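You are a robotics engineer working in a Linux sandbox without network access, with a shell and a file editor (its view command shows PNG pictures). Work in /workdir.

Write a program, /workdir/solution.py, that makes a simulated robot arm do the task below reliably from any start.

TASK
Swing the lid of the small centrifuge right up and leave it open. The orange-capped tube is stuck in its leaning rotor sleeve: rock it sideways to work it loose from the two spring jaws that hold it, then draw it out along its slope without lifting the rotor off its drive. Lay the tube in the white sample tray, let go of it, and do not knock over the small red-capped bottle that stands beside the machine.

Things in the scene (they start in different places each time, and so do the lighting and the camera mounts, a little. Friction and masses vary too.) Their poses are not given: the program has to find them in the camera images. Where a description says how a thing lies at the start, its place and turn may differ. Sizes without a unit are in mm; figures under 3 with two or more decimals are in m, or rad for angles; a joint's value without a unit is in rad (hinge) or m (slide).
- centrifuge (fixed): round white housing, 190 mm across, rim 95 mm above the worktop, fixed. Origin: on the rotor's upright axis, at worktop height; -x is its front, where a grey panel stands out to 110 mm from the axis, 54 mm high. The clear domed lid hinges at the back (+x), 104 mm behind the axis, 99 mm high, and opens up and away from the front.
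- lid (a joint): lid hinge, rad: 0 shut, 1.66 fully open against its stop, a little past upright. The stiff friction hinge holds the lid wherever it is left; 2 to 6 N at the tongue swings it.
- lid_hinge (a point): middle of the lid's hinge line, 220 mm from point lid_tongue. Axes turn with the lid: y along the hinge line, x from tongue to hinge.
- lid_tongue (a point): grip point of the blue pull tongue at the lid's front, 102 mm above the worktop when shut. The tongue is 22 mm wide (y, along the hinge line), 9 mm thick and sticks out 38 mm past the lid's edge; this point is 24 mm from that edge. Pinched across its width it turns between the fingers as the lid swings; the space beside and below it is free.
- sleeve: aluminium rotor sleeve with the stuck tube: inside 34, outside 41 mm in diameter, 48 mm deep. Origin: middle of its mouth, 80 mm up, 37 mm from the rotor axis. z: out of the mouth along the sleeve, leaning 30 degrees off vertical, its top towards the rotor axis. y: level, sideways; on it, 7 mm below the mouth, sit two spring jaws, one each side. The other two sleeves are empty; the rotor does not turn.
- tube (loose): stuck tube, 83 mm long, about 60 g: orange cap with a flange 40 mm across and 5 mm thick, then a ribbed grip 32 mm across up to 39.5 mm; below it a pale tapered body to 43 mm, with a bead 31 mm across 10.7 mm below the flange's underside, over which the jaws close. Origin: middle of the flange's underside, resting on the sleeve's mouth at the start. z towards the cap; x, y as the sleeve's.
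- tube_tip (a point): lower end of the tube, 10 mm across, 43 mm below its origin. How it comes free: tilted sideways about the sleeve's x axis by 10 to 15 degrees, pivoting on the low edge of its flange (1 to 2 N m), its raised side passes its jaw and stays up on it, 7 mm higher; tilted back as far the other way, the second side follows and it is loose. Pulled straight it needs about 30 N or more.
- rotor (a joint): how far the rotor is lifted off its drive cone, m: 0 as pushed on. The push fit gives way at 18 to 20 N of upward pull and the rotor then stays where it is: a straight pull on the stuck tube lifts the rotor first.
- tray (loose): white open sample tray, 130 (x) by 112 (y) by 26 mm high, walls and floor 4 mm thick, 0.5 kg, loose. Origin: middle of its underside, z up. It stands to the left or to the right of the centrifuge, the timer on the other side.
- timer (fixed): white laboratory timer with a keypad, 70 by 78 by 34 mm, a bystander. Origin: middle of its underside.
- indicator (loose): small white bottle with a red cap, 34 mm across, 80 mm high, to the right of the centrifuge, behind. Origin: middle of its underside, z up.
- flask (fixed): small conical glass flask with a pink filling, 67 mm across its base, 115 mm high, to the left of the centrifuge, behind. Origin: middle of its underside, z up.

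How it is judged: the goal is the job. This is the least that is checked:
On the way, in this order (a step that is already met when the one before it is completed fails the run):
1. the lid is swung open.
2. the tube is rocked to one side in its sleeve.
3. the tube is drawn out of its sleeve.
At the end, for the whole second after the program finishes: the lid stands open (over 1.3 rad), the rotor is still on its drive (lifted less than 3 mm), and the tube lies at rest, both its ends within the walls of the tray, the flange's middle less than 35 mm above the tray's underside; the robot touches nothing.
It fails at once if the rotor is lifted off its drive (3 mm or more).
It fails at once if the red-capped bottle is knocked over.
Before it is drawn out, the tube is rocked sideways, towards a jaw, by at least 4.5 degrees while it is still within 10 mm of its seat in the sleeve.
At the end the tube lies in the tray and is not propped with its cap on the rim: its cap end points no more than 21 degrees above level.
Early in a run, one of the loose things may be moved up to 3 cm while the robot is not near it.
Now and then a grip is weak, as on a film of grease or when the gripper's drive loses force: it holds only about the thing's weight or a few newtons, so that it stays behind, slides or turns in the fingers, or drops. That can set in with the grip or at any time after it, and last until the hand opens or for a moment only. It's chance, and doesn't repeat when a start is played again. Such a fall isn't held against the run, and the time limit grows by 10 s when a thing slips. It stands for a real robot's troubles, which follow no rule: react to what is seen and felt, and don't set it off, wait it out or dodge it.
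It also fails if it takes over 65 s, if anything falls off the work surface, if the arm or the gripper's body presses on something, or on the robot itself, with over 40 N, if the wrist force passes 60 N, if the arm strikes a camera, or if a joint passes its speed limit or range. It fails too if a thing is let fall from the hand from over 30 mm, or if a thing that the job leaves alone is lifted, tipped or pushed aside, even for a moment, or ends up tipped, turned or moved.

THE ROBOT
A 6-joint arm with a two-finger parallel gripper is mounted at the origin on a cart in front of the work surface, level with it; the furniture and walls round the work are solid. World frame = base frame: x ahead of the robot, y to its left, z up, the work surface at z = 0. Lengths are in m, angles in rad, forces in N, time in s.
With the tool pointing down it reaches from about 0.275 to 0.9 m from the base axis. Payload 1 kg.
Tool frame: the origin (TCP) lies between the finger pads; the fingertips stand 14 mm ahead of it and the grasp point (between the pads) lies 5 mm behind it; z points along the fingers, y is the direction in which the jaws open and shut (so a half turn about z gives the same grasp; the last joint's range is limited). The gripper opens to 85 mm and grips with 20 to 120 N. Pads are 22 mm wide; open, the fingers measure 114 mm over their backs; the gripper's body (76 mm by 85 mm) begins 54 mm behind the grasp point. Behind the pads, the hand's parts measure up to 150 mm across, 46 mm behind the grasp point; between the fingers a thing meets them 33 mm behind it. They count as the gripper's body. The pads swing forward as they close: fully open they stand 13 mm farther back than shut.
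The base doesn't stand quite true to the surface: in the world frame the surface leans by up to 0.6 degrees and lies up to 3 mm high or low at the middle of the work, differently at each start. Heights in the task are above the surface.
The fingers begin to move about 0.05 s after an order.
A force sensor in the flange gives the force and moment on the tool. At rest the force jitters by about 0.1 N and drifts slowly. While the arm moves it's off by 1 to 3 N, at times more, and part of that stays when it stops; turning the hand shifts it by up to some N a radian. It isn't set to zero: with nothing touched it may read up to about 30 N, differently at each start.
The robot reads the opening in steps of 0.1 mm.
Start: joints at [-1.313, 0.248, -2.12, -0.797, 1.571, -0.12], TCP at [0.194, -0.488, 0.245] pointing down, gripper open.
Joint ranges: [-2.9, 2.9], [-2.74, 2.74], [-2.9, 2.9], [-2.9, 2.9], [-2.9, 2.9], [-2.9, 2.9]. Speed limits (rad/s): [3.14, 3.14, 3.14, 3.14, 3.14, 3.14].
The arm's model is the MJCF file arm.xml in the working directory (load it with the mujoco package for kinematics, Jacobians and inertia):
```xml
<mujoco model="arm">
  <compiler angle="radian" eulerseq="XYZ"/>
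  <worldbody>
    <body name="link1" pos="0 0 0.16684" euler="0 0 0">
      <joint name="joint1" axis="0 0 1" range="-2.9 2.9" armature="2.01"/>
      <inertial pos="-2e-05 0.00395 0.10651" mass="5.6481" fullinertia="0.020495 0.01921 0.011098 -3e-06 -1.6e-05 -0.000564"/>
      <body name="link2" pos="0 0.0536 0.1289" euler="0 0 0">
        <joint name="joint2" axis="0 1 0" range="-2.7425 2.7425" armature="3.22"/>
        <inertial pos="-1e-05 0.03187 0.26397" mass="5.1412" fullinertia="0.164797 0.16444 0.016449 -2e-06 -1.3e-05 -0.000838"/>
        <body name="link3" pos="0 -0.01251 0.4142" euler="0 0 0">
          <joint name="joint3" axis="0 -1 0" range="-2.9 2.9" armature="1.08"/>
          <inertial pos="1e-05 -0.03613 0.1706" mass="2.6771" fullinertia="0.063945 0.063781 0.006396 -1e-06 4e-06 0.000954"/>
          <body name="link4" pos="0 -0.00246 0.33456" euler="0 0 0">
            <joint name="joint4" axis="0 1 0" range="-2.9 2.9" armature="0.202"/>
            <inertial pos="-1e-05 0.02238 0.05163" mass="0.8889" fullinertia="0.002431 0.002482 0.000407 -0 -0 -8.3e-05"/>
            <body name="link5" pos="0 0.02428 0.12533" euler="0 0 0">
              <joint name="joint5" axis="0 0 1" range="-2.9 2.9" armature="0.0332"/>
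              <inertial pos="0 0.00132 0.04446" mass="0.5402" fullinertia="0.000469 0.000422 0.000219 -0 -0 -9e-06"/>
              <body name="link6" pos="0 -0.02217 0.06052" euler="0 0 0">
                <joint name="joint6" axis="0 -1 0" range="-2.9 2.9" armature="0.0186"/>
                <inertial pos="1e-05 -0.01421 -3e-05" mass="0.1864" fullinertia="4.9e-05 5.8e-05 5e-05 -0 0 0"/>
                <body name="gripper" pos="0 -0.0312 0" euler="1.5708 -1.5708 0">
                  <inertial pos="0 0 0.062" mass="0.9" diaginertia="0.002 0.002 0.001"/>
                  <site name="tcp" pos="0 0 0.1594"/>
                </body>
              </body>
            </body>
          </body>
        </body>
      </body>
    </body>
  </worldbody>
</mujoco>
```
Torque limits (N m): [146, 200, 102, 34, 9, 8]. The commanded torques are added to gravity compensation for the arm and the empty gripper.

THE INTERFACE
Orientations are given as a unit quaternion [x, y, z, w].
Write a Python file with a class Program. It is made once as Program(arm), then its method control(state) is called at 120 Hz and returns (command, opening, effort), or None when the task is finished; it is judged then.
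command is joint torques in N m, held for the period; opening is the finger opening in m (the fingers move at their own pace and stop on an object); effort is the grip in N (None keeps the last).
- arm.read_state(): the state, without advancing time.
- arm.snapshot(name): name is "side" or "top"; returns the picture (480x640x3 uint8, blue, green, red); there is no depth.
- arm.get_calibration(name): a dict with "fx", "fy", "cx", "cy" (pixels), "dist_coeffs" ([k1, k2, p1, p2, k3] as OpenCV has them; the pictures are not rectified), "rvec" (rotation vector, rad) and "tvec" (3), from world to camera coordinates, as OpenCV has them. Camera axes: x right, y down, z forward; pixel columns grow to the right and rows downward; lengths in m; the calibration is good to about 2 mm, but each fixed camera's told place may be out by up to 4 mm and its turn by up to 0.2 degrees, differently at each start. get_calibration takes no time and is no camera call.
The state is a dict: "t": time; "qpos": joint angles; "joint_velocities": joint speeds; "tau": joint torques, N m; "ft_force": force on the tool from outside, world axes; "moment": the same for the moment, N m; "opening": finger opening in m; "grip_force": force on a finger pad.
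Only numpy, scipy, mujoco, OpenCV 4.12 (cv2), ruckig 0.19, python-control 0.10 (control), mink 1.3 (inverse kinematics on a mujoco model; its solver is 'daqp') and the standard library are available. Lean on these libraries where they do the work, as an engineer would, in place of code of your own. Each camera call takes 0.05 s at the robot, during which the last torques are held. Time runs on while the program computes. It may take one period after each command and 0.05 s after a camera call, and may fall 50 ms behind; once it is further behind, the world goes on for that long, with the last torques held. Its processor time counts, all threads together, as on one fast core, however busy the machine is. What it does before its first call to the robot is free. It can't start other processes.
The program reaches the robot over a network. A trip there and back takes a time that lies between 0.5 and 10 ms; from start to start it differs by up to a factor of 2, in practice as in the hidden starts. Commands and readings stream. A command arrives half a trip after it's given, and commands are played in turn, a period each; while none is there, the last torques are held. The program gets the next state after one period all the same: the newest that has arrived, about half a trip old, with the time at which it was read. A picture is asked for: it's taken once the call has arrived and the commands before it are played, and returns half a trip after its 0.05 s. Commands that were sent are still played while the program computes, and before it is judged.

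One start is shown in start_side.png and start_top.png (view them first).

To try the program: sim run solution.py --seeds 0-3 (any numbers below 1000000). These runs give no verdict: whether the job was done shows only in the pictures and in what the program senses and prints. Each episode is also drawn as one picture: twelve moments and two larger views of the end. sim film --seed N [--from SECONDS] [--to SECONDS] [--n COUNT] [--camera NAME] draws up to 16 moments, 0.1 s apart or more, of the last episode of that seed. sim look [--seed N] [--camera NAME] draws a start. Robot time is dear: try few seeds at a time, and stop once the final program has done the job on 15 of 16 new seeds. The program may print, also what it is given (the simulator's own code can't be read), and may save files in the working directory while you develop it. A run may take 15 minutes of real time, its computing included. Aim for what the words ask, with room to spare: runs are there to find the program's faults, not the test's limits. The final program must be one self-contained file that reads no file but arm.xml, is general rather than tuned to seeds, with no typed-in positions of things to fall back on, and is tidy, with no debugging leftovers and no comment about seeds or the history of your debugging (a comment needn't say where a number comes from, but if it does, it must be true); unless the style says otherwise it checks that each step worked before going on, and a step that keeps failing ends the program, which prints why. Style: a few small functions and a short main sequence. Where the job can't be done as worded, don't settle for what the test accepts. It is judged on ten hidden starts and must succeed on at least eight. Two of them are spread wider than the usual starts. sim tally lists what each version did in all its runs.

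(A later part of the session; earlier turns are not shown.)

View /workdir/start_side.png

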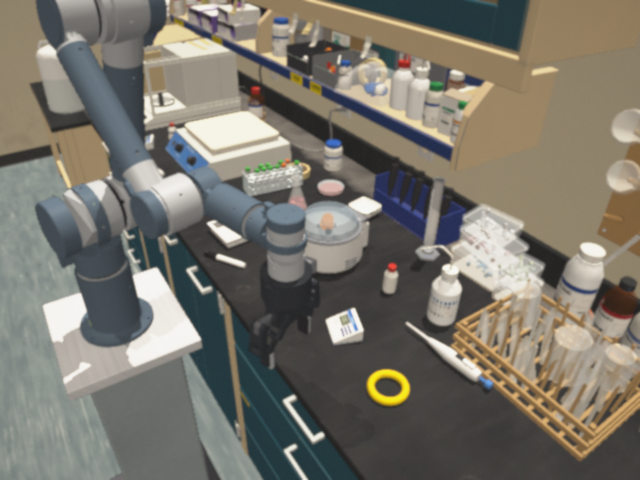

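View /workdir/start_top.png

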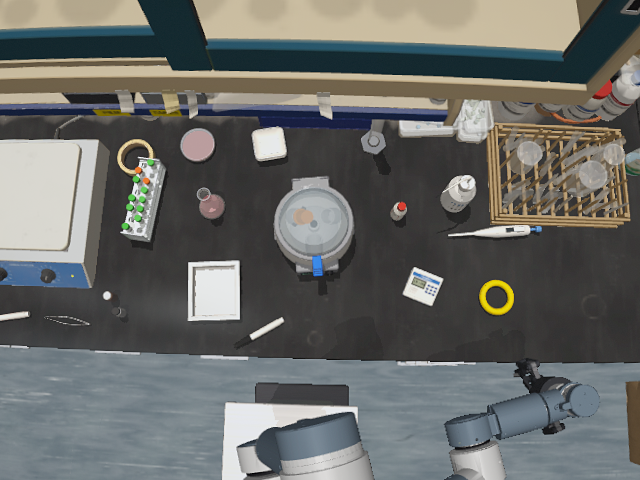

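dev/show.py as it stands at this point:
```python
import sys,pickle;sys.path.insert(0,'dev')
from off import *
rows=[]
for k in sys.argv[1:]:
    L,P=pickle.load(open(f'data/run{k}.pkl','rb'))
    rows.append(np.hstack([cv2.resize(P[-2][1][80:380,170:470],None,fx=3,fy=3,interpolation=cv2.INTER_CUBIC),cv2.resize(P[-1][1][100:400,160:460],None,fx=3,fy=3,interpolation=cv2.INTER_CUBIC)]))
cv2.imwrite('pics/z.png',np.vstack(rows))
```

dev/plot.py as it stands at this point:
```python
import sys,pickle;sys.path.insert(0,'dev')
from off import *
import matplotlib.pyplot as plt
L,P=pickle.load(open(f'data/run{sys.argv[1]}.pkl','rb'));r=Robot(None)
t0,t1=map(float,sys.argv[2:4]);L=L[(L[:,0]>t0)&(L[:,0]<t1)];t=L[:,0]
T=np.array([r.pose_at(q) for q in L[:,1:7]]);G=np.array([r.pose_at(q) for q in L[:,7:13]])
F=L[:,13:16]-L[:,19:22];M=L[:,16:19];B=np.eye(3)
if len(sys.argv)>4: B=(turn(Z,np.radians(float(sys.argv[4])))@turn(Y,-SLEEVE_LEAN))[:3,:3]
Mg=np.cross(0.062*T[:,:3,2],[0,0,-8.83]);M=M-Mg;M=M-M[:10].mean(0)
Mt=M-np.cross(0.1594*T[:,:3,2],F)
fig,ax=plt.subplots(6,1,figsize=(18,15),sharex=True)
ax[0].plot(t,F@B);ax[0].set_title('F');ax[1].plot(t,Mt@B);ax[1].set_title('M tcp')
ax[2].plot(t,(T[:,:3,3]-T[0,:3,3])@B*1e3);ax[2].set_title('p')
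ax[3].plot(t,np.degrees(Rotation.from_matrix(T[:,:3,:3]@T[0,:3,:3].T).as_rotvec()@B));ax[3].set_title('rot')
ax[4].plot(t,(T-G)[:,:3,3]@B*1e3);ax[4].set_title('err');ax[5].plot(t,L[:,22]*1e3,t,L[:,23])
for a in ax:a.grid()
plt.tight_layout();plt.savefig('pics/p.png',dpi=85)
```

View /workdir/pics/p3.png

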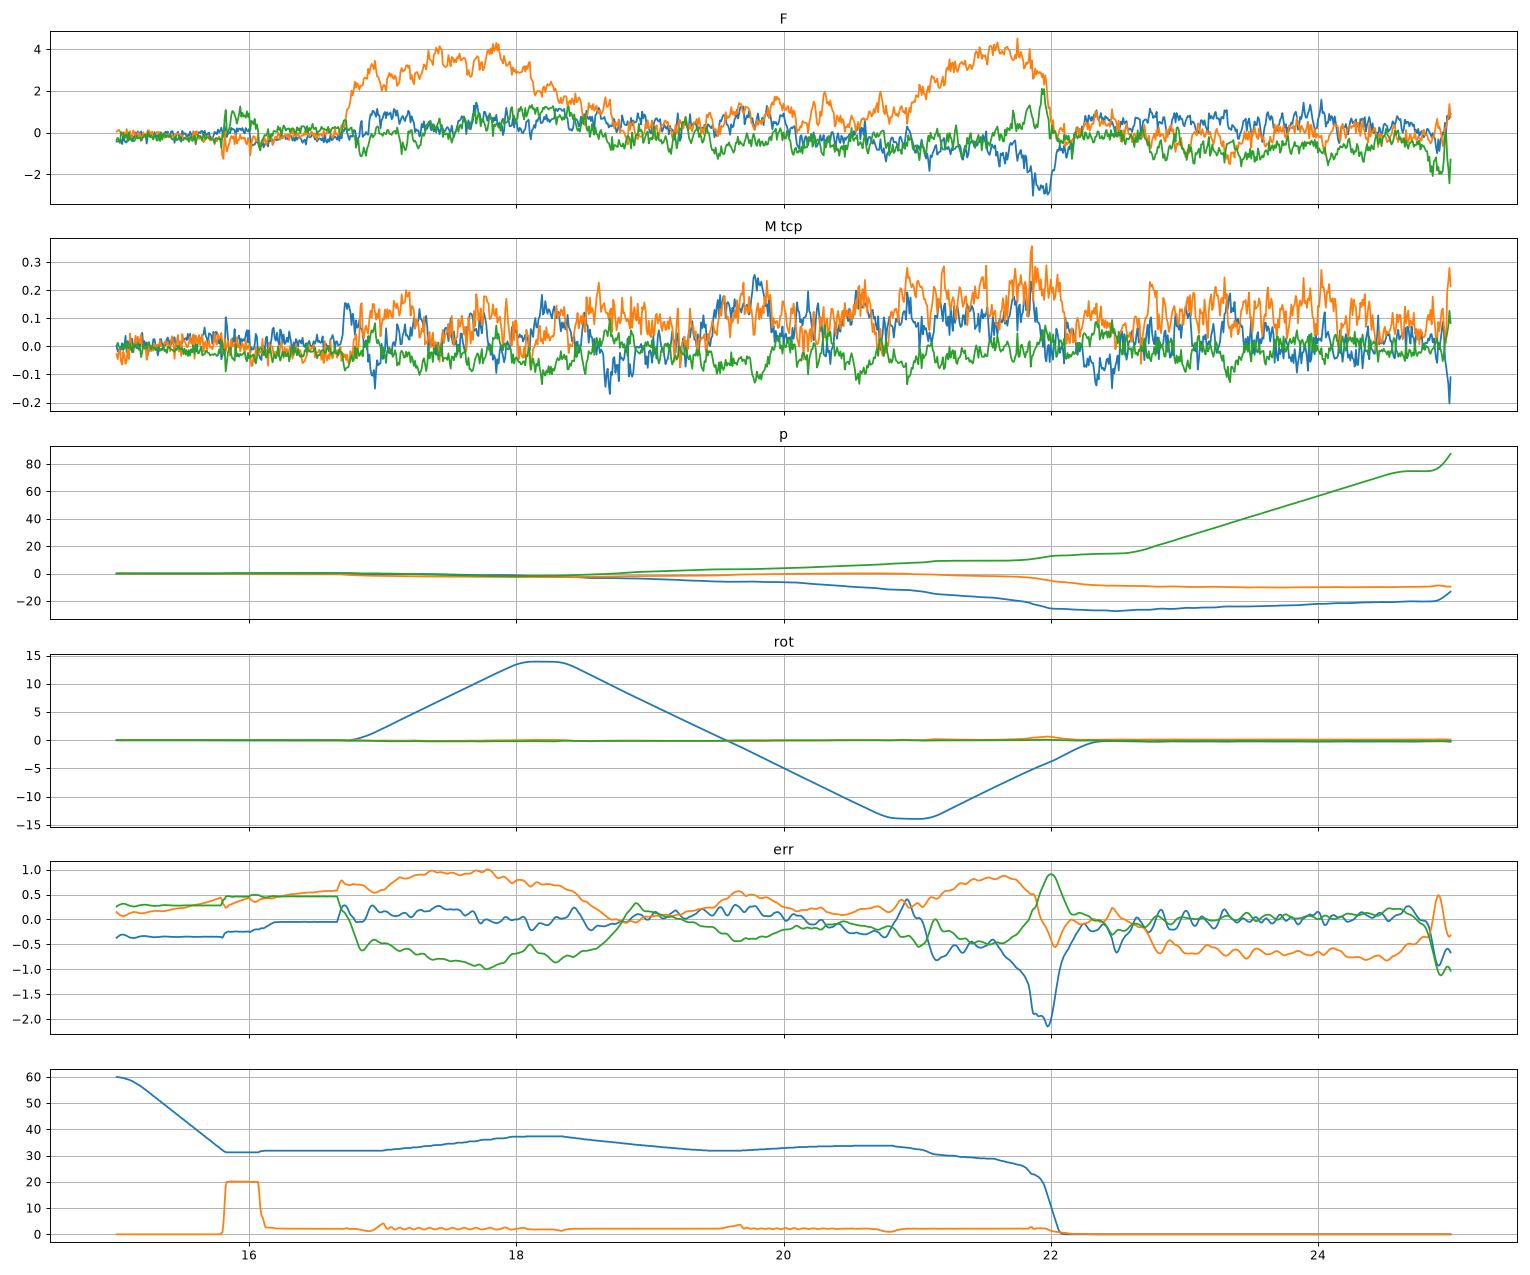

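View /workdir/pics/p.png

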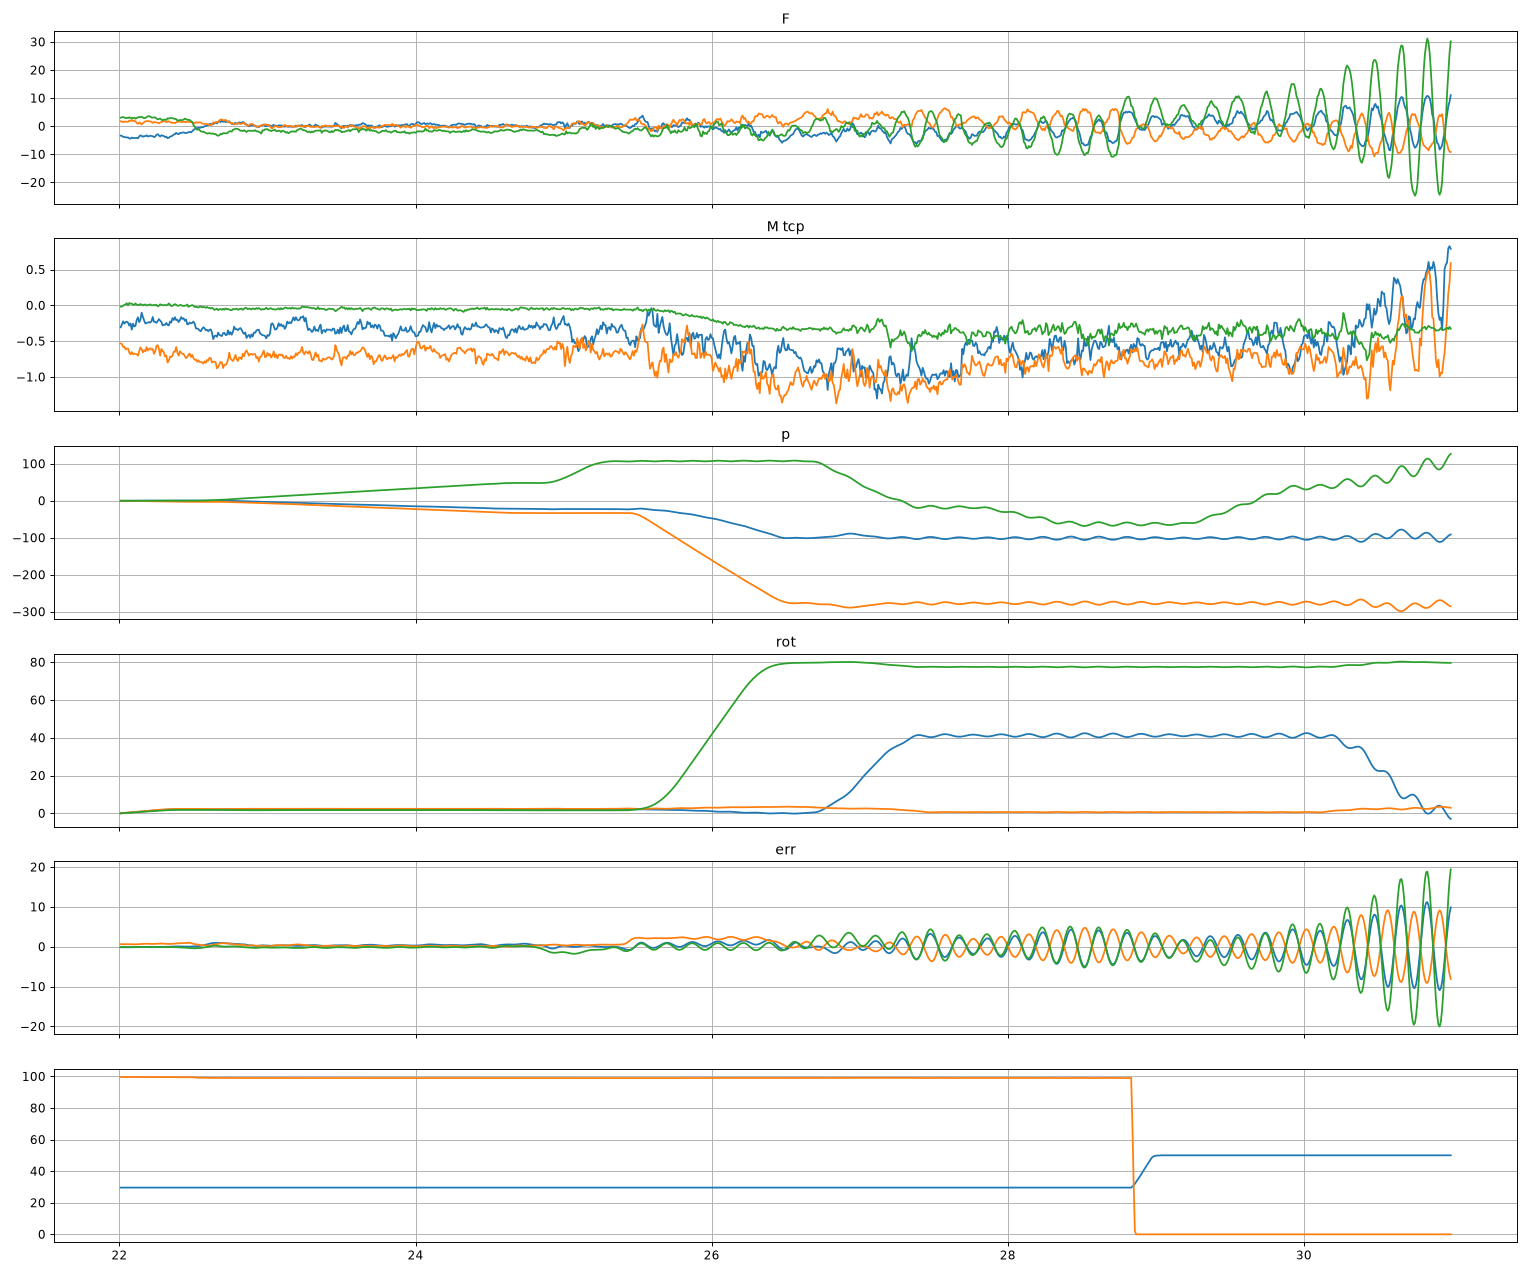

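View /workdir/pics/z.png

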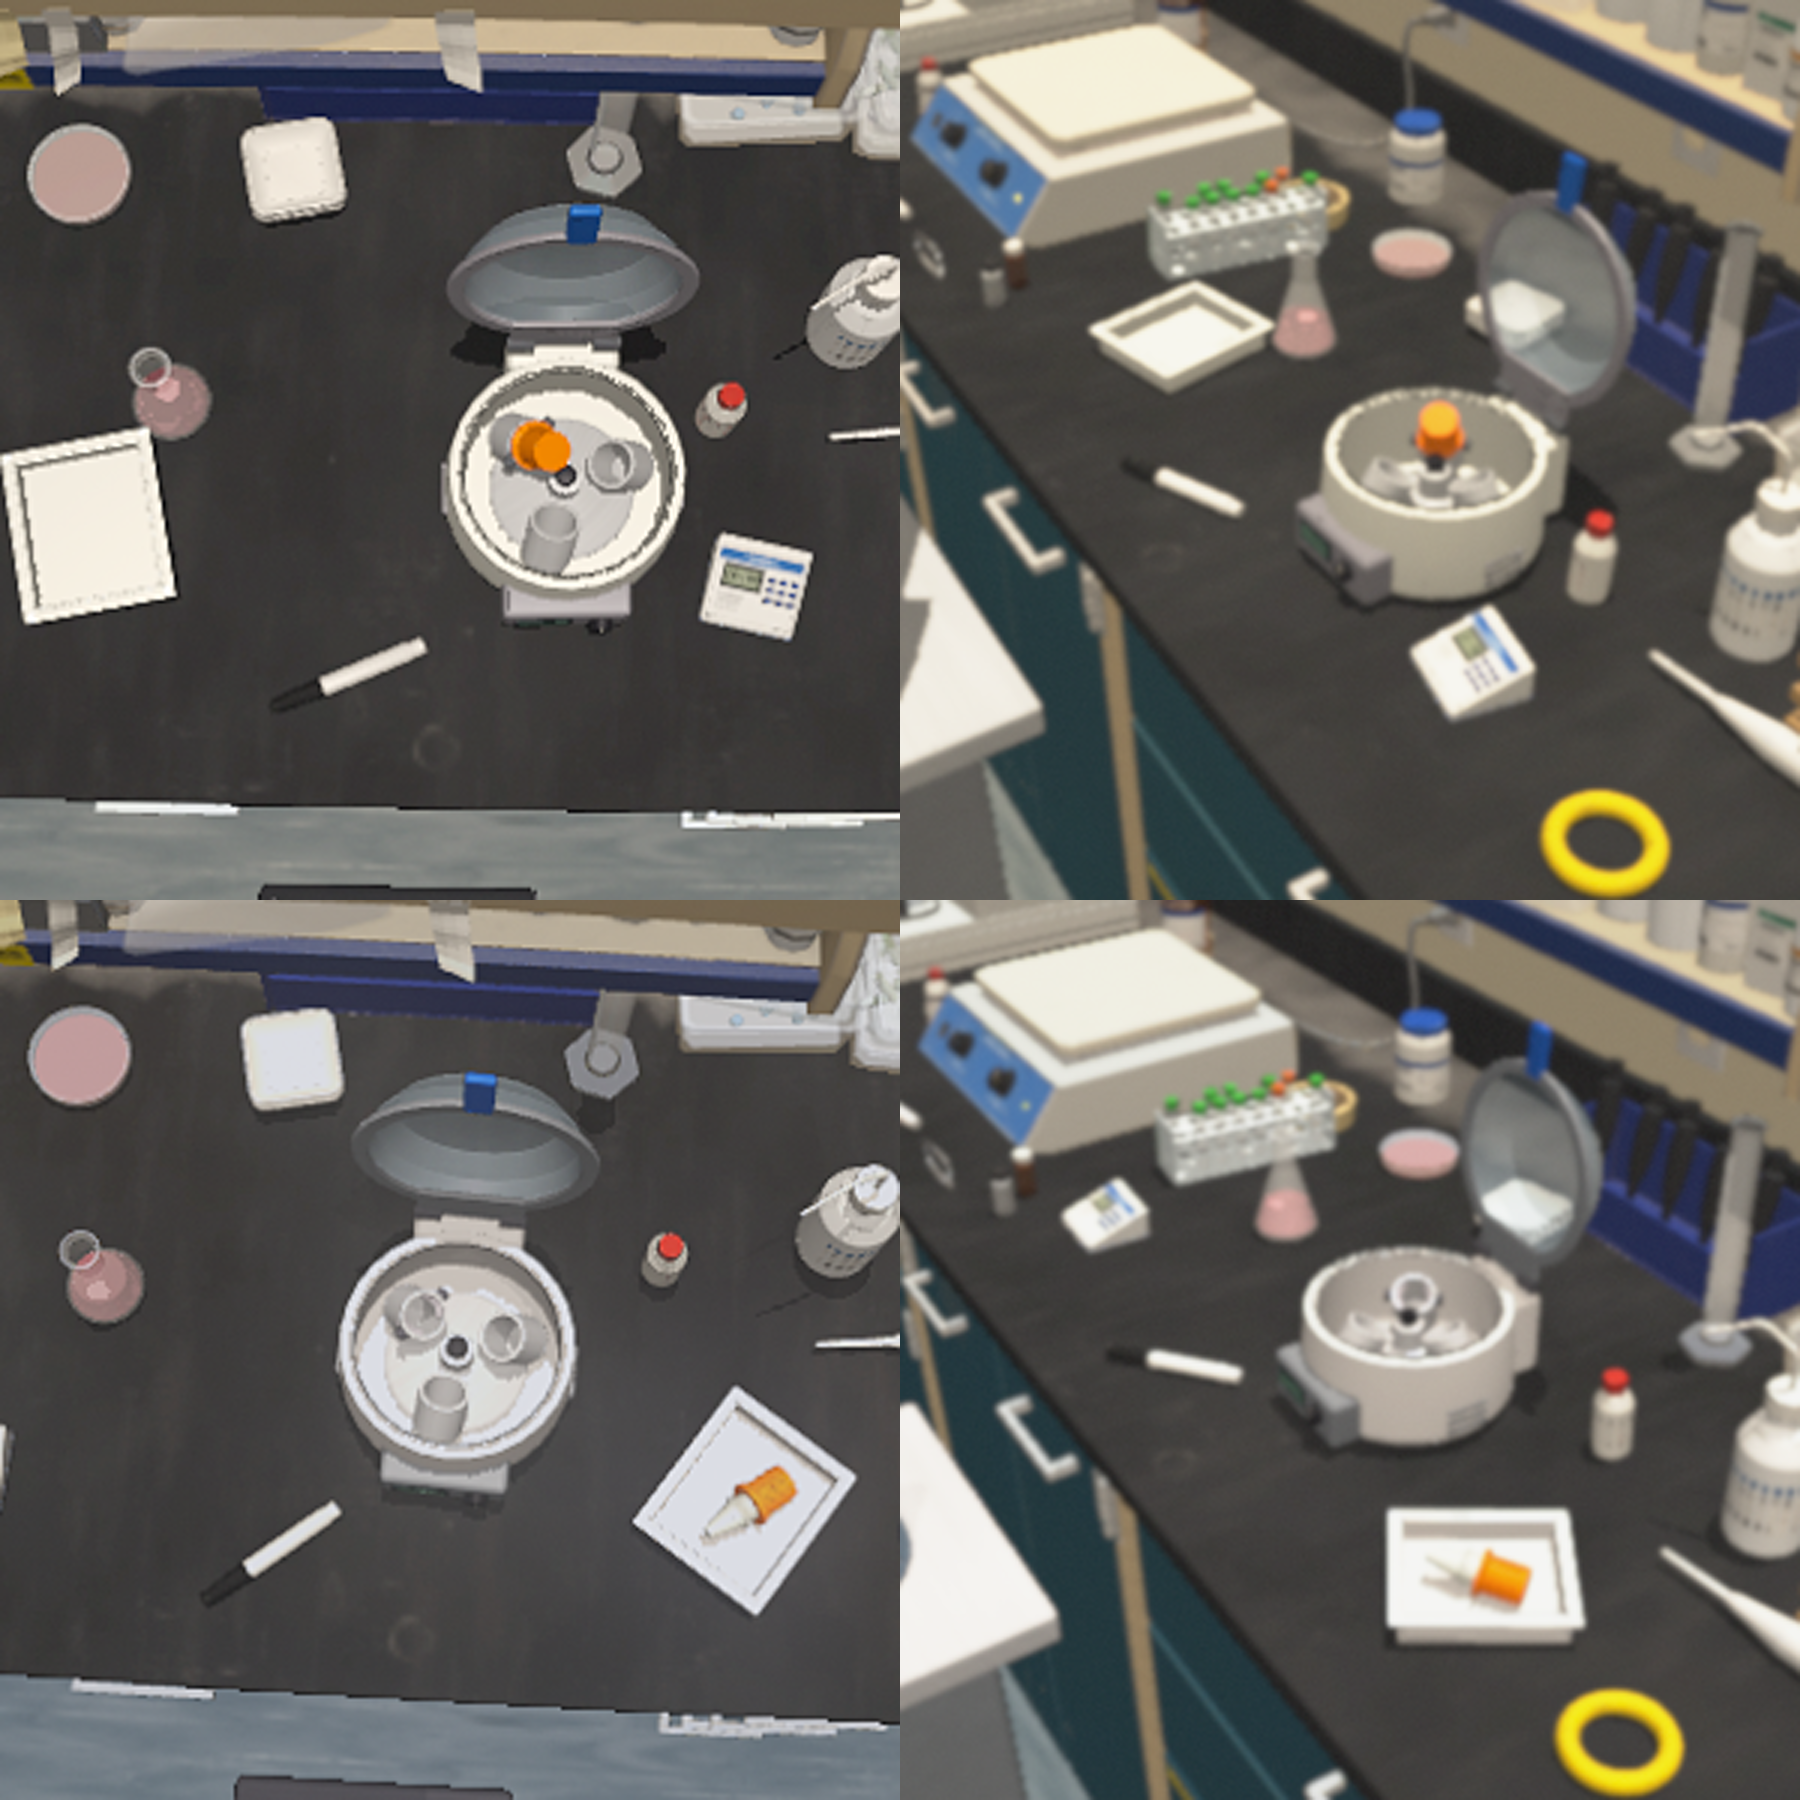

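```bash
cd /workdir; cat > dev/plq.py <<'E'
import sys,pickle,numpy as np,matplotlib.pyplot as plt
ks=sys.argv[1:]
fig,ax=plt.subplots(len(ks)+1,1,figsize=(18,15))
for a,k in zip(ax,ks):
    L,P=pickle.load(open(f'data/run{k}.pkl','rb'));t=L[:,0]
    a.plot(t[1:],(L[:-1,7:13]-L[1:,1:7])*1e3,lw=.8);a.set_ylim(-25,25);a.grid();a.legend(range(1,7),ncol=6)
    d=np.diff(t);print(k,[(round(t[i],3),round(d[i],4)) for i in np.where(abs(d-1/120)>1e-3)[0]][:30])
L,P=pickle.load(open(f'data/run{ks[0]}.pkl','rb'));t=L[:,0];s=(t>27.4)&(t<28.8)
ax[-1].plot(t[s],(L[s,7:13]-L[s,1:7])*1e3,'.-');print(L[s][0,1:7])
plt.tight_layout();plt.savefig('pics/p.png',dpi=85)
E
python dev/plq.py 982425 465854 328290 474282
```

View /workdir/pics/p.png

```text
982425 [(np.float64(0.108), np.float64(0.0584)), (np.float64(11.467), np.float64(0.0583)), (np.float64(11.625), np.float64(0.3583)), (np.float64(32.733), np.float64(0.0584))]
465854 [(np.float64(0.108), np.float64(0.0584)), (np.float64(11.525), np.float64(0.0583)), (np.float64(11.683), np.float64(0.2084)), (np.float64(33.417), np.float64(0.0583))]
328290 [(np.float64(0.108), np.float64(0.0584)), (np.float64(11.5), np.float64(0.0583)), (np.float64(11.658), np.float64(0.375)), (np.float64(33.242), np.float64(0.0583))]
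474282 [(np.float64(0.108), np.float64(0.0584)), (np.float64(11.5), np.float64(0.0583)), (np.float64(11.658), np.float64(0.325)), (np.float64(32.875), np.float64(0.0583))]
[-0.79024585  0.76884425 -1.51303933 -0.04974397  1.65723347  0.12314579]
```

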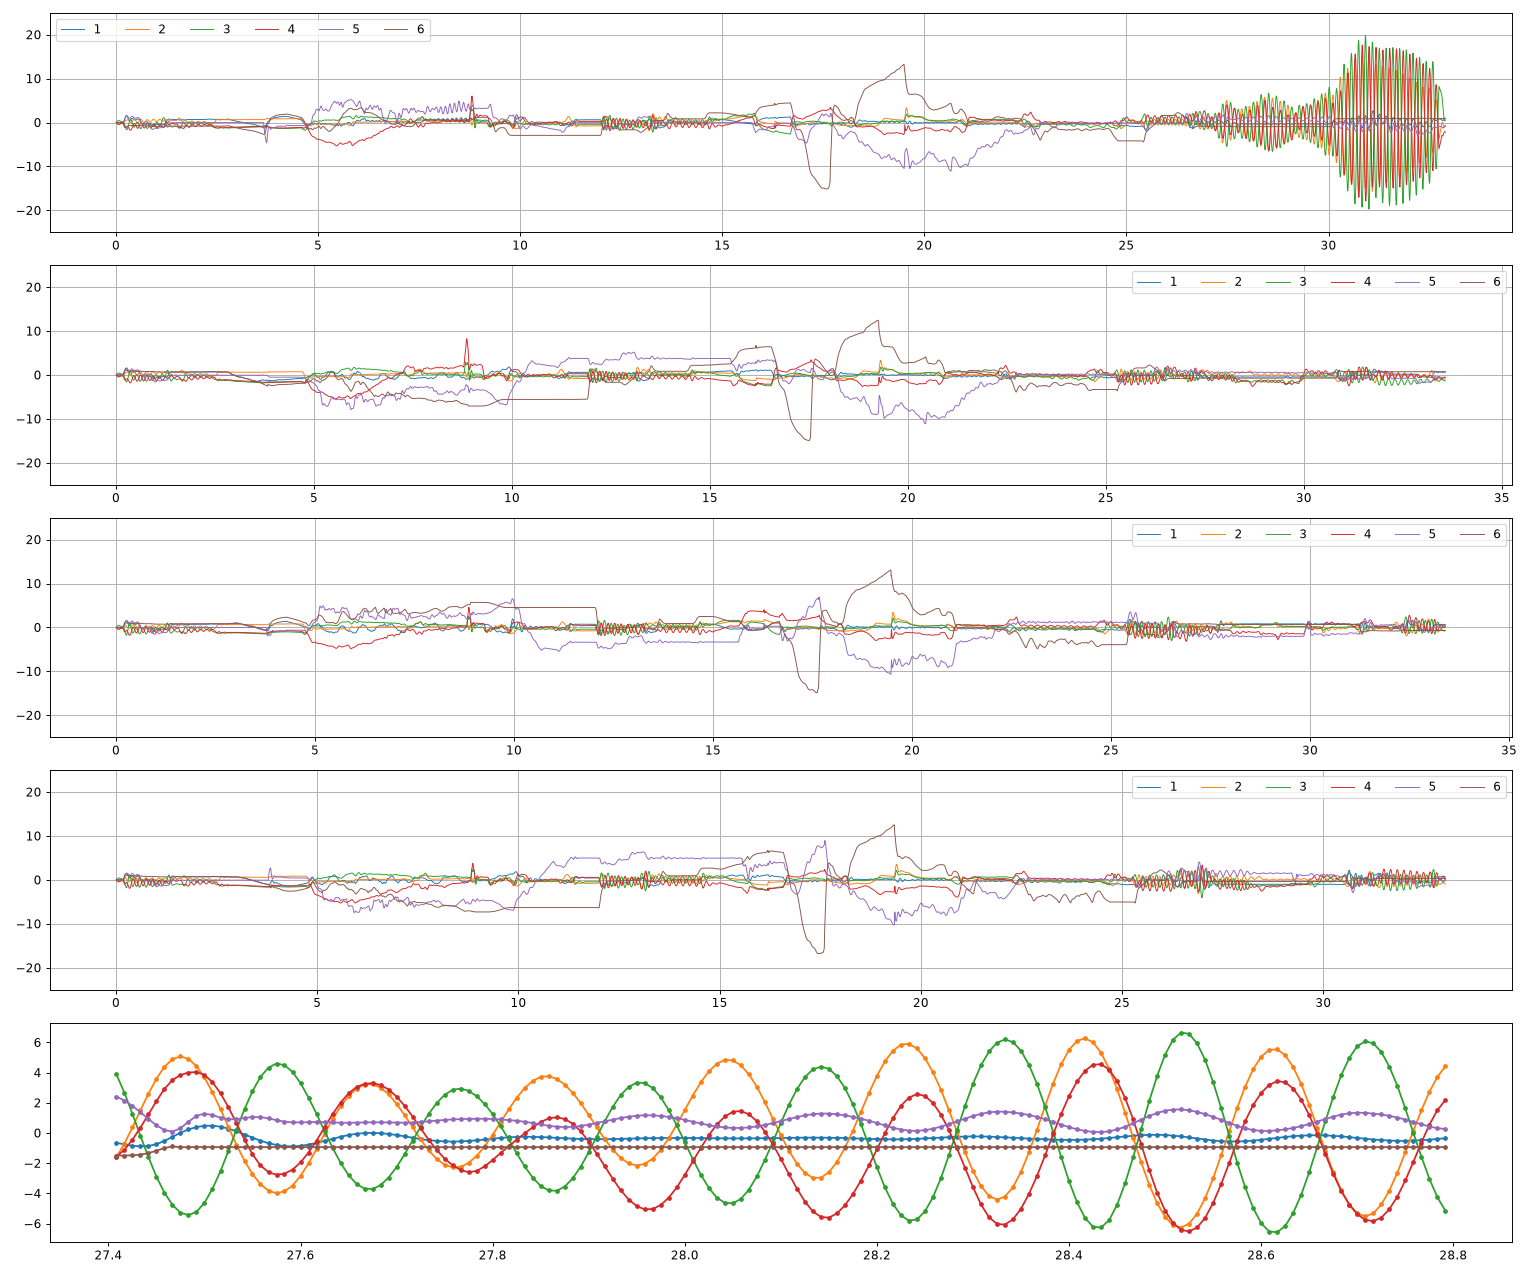

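```bash
cd /workdir; cat > dev/ident2.py <<'E'
import numpy as np, mujoco, pickle
class Program:
    def __init__(s, arm):
        s.m=mujoco.MjModel.from_xml_path('arm.xml'); s.d=mujoco.MjData(s.m); s.L=[]; s.q0=None; s.k=0; s.rng=np.random.default_rng(0)
    def control(s, st):
        t=s.k/120; s.k+=1
        q,v=st['qpos'],st['joint_velocities']
        if s.q0 is None: s.q0=q.copy()
        if t>10:
            pickle.dump(s.L,open(f'data/frf.pkl','wb')); return None
        w=np.array([1.2566]*6); A=np.array([-.2,-.15,.25,.3,.3,.5])
        r=s.q0+A*(1-np.cos(w*t)); rv=A*w*np.sin(w*t); ra=A*w*w*np.cos(w*t)
        s.d.qpos[:]=q; mujoco.mj_forward(s.m,s.d); M=np.zeros((6,6)); mujoco.mj_fullM(s.m,s.d,M)
        u=M@(ra+200*(r-q)+20*(rv-v))+np.array([4.3, 6.4, 3.1, 1.4, 0.44, 0.25])*np.tanh(rv/.02)
        n=s.rng.choice([-1,1],6)*np.array([5,6,3,.6,.15,.08]); u=u+n
        s.L.append(dict(st,u=u,r=r,n=n,M=M,g=s.d.qfrc_bias.copy()))
        return u,0.085,20
E
sim run dev/ident2.py --seeds 6
cat > dev/frf.py <<'E'
import pickle,numpy as np,matplotlib.pyplot as plt
from scipy.signal import csd
L=pickle.load(open('data/frf.pkl','rb'));G=lambda k:np.array([l[k] for l in L])
u,n,v,q,M,tau,g=G('u'),G('n'),G('joint_velocities'),G('qpos'),G('M'),G('tau'),G('g')
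a=np.diff(v,axis=0,append=v[-1:])*120; aq=np.diff(q,2,axis=0,prepend=q[:1],append=q[-1:])*120**2
fig,ax=plt.subplots(6,2,figsize=(16,15))
for j in range(6):
  for nm,y in(('Mv',np.einsum('nij,nj->ni',M,a)),('Mq',np.einsum('nij,nj->ni',M,aq)),('tau',tau-g)):
    f,A=csd(n[:,j],y[:,j],120,nperseg=100);f,B=csd(n[:,j],u[:,j],120,nperseg=100);H=A/B
    ax[j,0].plot(f,abs(H),label=nm);ax[j,1].plot(f,np.degrees(np.angle(H)))
  ax[j,0].set_ylim(0,2);ax[j,0].grid();ax[j,1].grid();ax[j,0].legend();ax[j,0].set_xlim(0,30);ax[j,1].set_xlim(0,30)
plt.tight_layout();plt.savefig('pics/p.png',dpi=85)
E
python dev/frf.py
```

View /workdir/pics/p.png

```text
seed 6: ran (11.31 s)
  peaks (forces smoothed over 0.04 s; joint_speed as a share of its limit): {'wrist_N': 2.12, 'joint_speed': 0.23}
seed 6 drawn, picture: /workdir/pics/film_30_6.png
1 run
```

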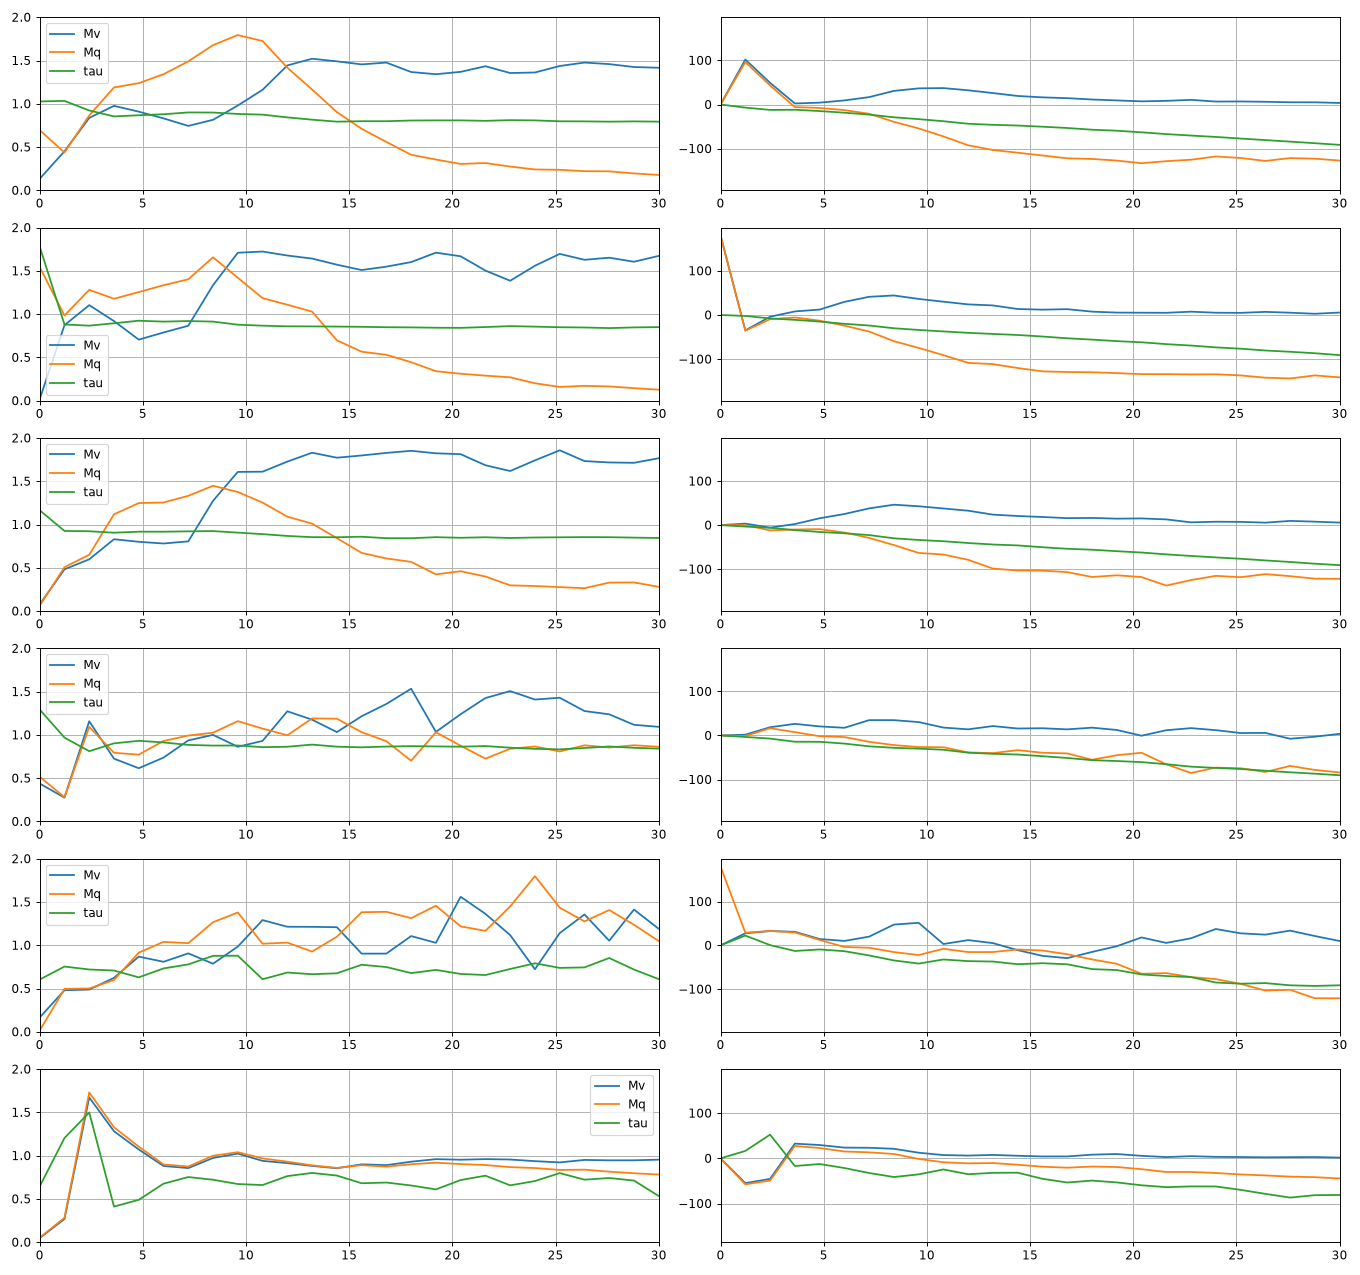

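```bash
cd /workdir; cat > dev/flex.py <<'E'
import pickle,numpy as np,mujoco
from scipy.signal import csd
from scipy.linalg import expm
np.set_printoptions(precision=3,suppress=True,linewidth=150)
L=pickle.load(open('data/frf.pkl','rb'));G=lambda k:np.array([l[k] for l in L])
u,n,v,q,M=G('u'),G('n'),G('joint_velocities'),G('qpos'),G('M')
m=mujoco.MjModel.from_xml_path('arm.xml');d=mujoco.MjData(m);B=m.dof_armature.copy()
aq=np.diff(q,2,axis=0,prepend=q[:1],append=q[-1:])*120**2;aq[0]=aq[-1]=0
tl=np.einsum('nij,nj->ni',M-np.diag(B),aq);dd=((v[1:]+v[:-1])/2-np.diff(q,axis=0)*120);tl=(tl[1:]+tl[:-1])/2
K=[];D=[]
for j in range(6):
    f,A=csd(n[1:,j],tl[:,j],120,nperseg=200);f,C=csd(n[1:,j],dd[:,j],120,nperseg=200);s=(f>3.5)&(f<13);Z=A[s]/C[s]*2j*np.pi*f[s]
    K.append(np.median(Z.real));D.append(np.median(Z.imag/(2*np.pi*f[s])));print(j,K[-1],D[-1],Z.real[::3])
K=np.array(K);D=np.array(D);K[3:]=[1500,600,600];D[3:]=[3,.5,.3]
def mass(q):
    d.qpos[:]=q;mujoco.mj_forward(m,d);M=np.zeros((6,6));mujoco.mj_fullM(m,d,M);return M
def zeta(q,gain,delay,ks=1):
    M=mass(q);Kp,Kd,Kl=gain(M);Mi=np.linalg.inv(M-np.diag(B));Bi=np.diag(1/B);k=np.diag(K*ks);c=np.diag(D);O=np.zeros((6,6));I=np.eye(6);V=np.diag([3,2,1.8,.7,.28,.17])
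    A=np.block([[O,O,I,O],[O,O,O,I],[-Mi@k,Mi@k,-Mi@c,Mi@c],[Bi@k,-Bi@k,Bi@c,-Bi@(c+V)]]);Bu=np.vstack([O,O,O,Bi]);T=1/120
    def dis(t):E=expm(np.block([[A,Bu],[np.zeros((6,30))]])*t);return E[:24,:24],E[:24,24:]
    A1,B1=dis(delay);A2,B2=dis(T-delay)
    U=np.hstack([-Kp-Kl/T,O,O,-Kd,O,Kl/T])
    F=np.vstack([np.hstack([A2@A1,A2@B1,np.zeros((24,6))])+B2@U,U,np.hstack([I,np.zeros((6,30))])])
    e=np.linalg.eigvals(F);e=e[abs(e)>.3];s=np.log(e.astype(complex))/T;z=-s.real/abs(s);s,z=s[abs(s)<130],z[abs(s)<130];i=z.argmin();return round(z[i],2),round(abs(s[i])/6.28,1),round(abs(e).max(),3)
Q=[[-.79,.87,-1.53,-.17,1.66,.12],[0,.64,-2.13,-1.2,1.57,2],[1,-.15,-2.3,-.58,1.57,0],[0,1.1,-1.,-.5,1.57,0]]
print([np.diag(mass(q)) for q in Q])
W=lambda w:(lambda M:np.diag(w)@M@np.diag(w))
def mk(kp,kd,kl):return lambda M:(W(np.sqrt(kp))(M),W(np.sqrt(kd))(M),W(np.sqrt(kl))(M))
def dg(kp,kd,kl):return lambda M:(np.diag(kp),np.diag(kd),np.diag(kl))
o=np.ones(6)
for nm,g in dict(old=mk(1200*o,50*o,0*o),m400=mk(400*o,30*o,0*o),m600l=mk(600*o,25*o,12*o),
  d1=dg([1500,1800,1000,350,70,25],[110,130,70,16,2.8,1],0*o),
  d2=dg([1500,1800,1000,350,70,25],[90,110,55,14,2.8,1],[30,40,20,3,0,0]),
  d3=dg([1200,1400,800,300,70,25],[90,110,55,14,2.8,1],0*o),
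  d4=dg([2000,2400,1400,400,70,25],[110,140,65,14,2.8,1],[40,60,30,4,0,0]),
  ).items():
    print(nm)
    for dl,ks in((.001,1),(.0083,1),(.002,.7)):print('   ',[tuple(map(float,zeta(q,g,dl,ks))) for q in Q])
E
python dev/flex.py
```

```text
0 2615.856919904867 19.031663815329672 [2581.679 2700.539 2659.604 2606.227 2525.844 2419.782]
1 3439.4809468424182 28.946385602729855 [3685.861 3433.473 3561.778 3391.364 3305.626 3110.704]
2 1707.5384819133883 12.187333922810819 [1733.304 1840.73  1737.91  1684.12  1700.248 1662.701]
3 597.6086592645406 3.06040814688014 [518.568 759.895 593.839 649.349 622.065 597.653]
4 184.43068141201763 0.6841498042350491 [120.129 171.912 196.42  176.132 191.295 163.504]
5 62.77581098768479 -0.15466165437366214 [16.137 26.372 33.311 69.513 91.614 92.886]
[array([3.896, 5.38 , 1.812, 0.275, 0.048, 0.02 ]), array([3.188, 4.805, 1.727, 0.275, 0.048, 0.02 ]), array([2.488, 4.511, 1.806, 0.275, 0.048, 0.02 ]), array([4.84 , 6.148, 1.811, 0.275, 0.048, 0.02 ])]
old
    [(-0.05, 5.4, 1.013), (0.01, 6.0, 0.997), (0.03, 6.2, 0.99), (-0.09, 4.8, 1.022)]
    [(-0.08, 5.2, 1.022), (-0.04, 5.9, 1.012), (-0.02, 6.0, 1.007), (-0.11, 4.7, 1.033)]
    [(-0.08, 4.7, 1.02), (-0.03, 5.3, 1.009), (-0.02, 5.5, 1.005), (-0.12, 4.3, 1.027)]
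m400
    [(0.22, 4.7, 0.948), (0.33, 5.4, 0.91), (0.38, 5.7, 0.892), (0.14, 4.1, 0.97)]
    [(0.16, 4.4, 0.964), (0.25, 4.9, 0.939), (0.28, 5.1, 0.929), (0.1, 4.0, 0.98)]
    [(0.13, 4.0, 0.974), (0.21, 4.5, 0.951), (0.25, 4.7, 0.941), (0.06, 3.6, 0.988)]
m600l
    [(0.1, 5.8, 0.969), (0.16, 6.8, 0.945), (0.19, 7.2, 0.933), (0.06, 5.2, 0.984)]
    [(0.06, 5.5, 0.984), (0.1, 6.3, 0.967), (0.13, 6.5, 0.957), (0.02, 4.9, 0.995)]
    [(0.05, 5.0, 0.987), (0.1, 5.7, 0.97), (0.13, 5.9, 0.962), (0.01, 4.5, 0.998)]
d1
    [(0.29, 5.0, 0.926), (0.34, 6.4, 0.899), (0.35, 5.7, 0.903), (0.26, 4.0, 0.947)]
    [(0.21, 4.6, 0.95), (0.25, 5.7, 0.933), (0.25, 14.9, 0.932), (0.18, 3.8, 0.964)]
    [(0.17, 4.2, 0.964), (0.23, 5.2, 0.948), (0.22, 4.7, 0.946), (0.13, 3.5, 0.976)]
d2
    [(0.26, 6.1, 0.919), (0.24, 10.5, 0.905), (0.24, 9.5, 0.901), (0.29, 13.4, 0.927)]
    [(0.16, 15.1, 0.939), (0.16, 14.7, 0.926), (0.15, 15.1, 0.927), (0.16, 15.0, 0.95)]
    [(0.18, 5.0, 0.954), (0.2, 6.2, 0.941), (0.21, 5.6, 0.939), (0.17, 4.0, 0.965)]
d3
    [(0.47, 10.9, 0.901), (0.42, 10.3, 0.878), (0.42, 9.4, 0.872), (0.39, 3.6, 0.933)]
    [(0.31, 13.6, 0.935), (0.32, 14.1, 0.908), (0.34, 17.3, 0.913), (0.27, 3.4, 0.953)]
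    [(0.25, 4.1, 0.948), (0.32, 5.1, 0.928), (0.31, 4.5, 0.93), (0.21, 3.3, 0.965)]
d4
    [(0.17, 6.2, 0.946), (0.17, 10.7, 0.934), (0.17, 9.6, 0.932), (0.18, 5.0, 0.955)]
    [(0.08, 15.1, 0.963), (0.09, 9.8, 0.955), (0.08, 15.1, 0.956), (0.08, 15.1, 0.97)]
    [(0.11, 5.1, 0.97), (0.14, 5.6, 0.959), (0.14, 5.9, 0.958), (0.09, 4.2, 0.979)]
```

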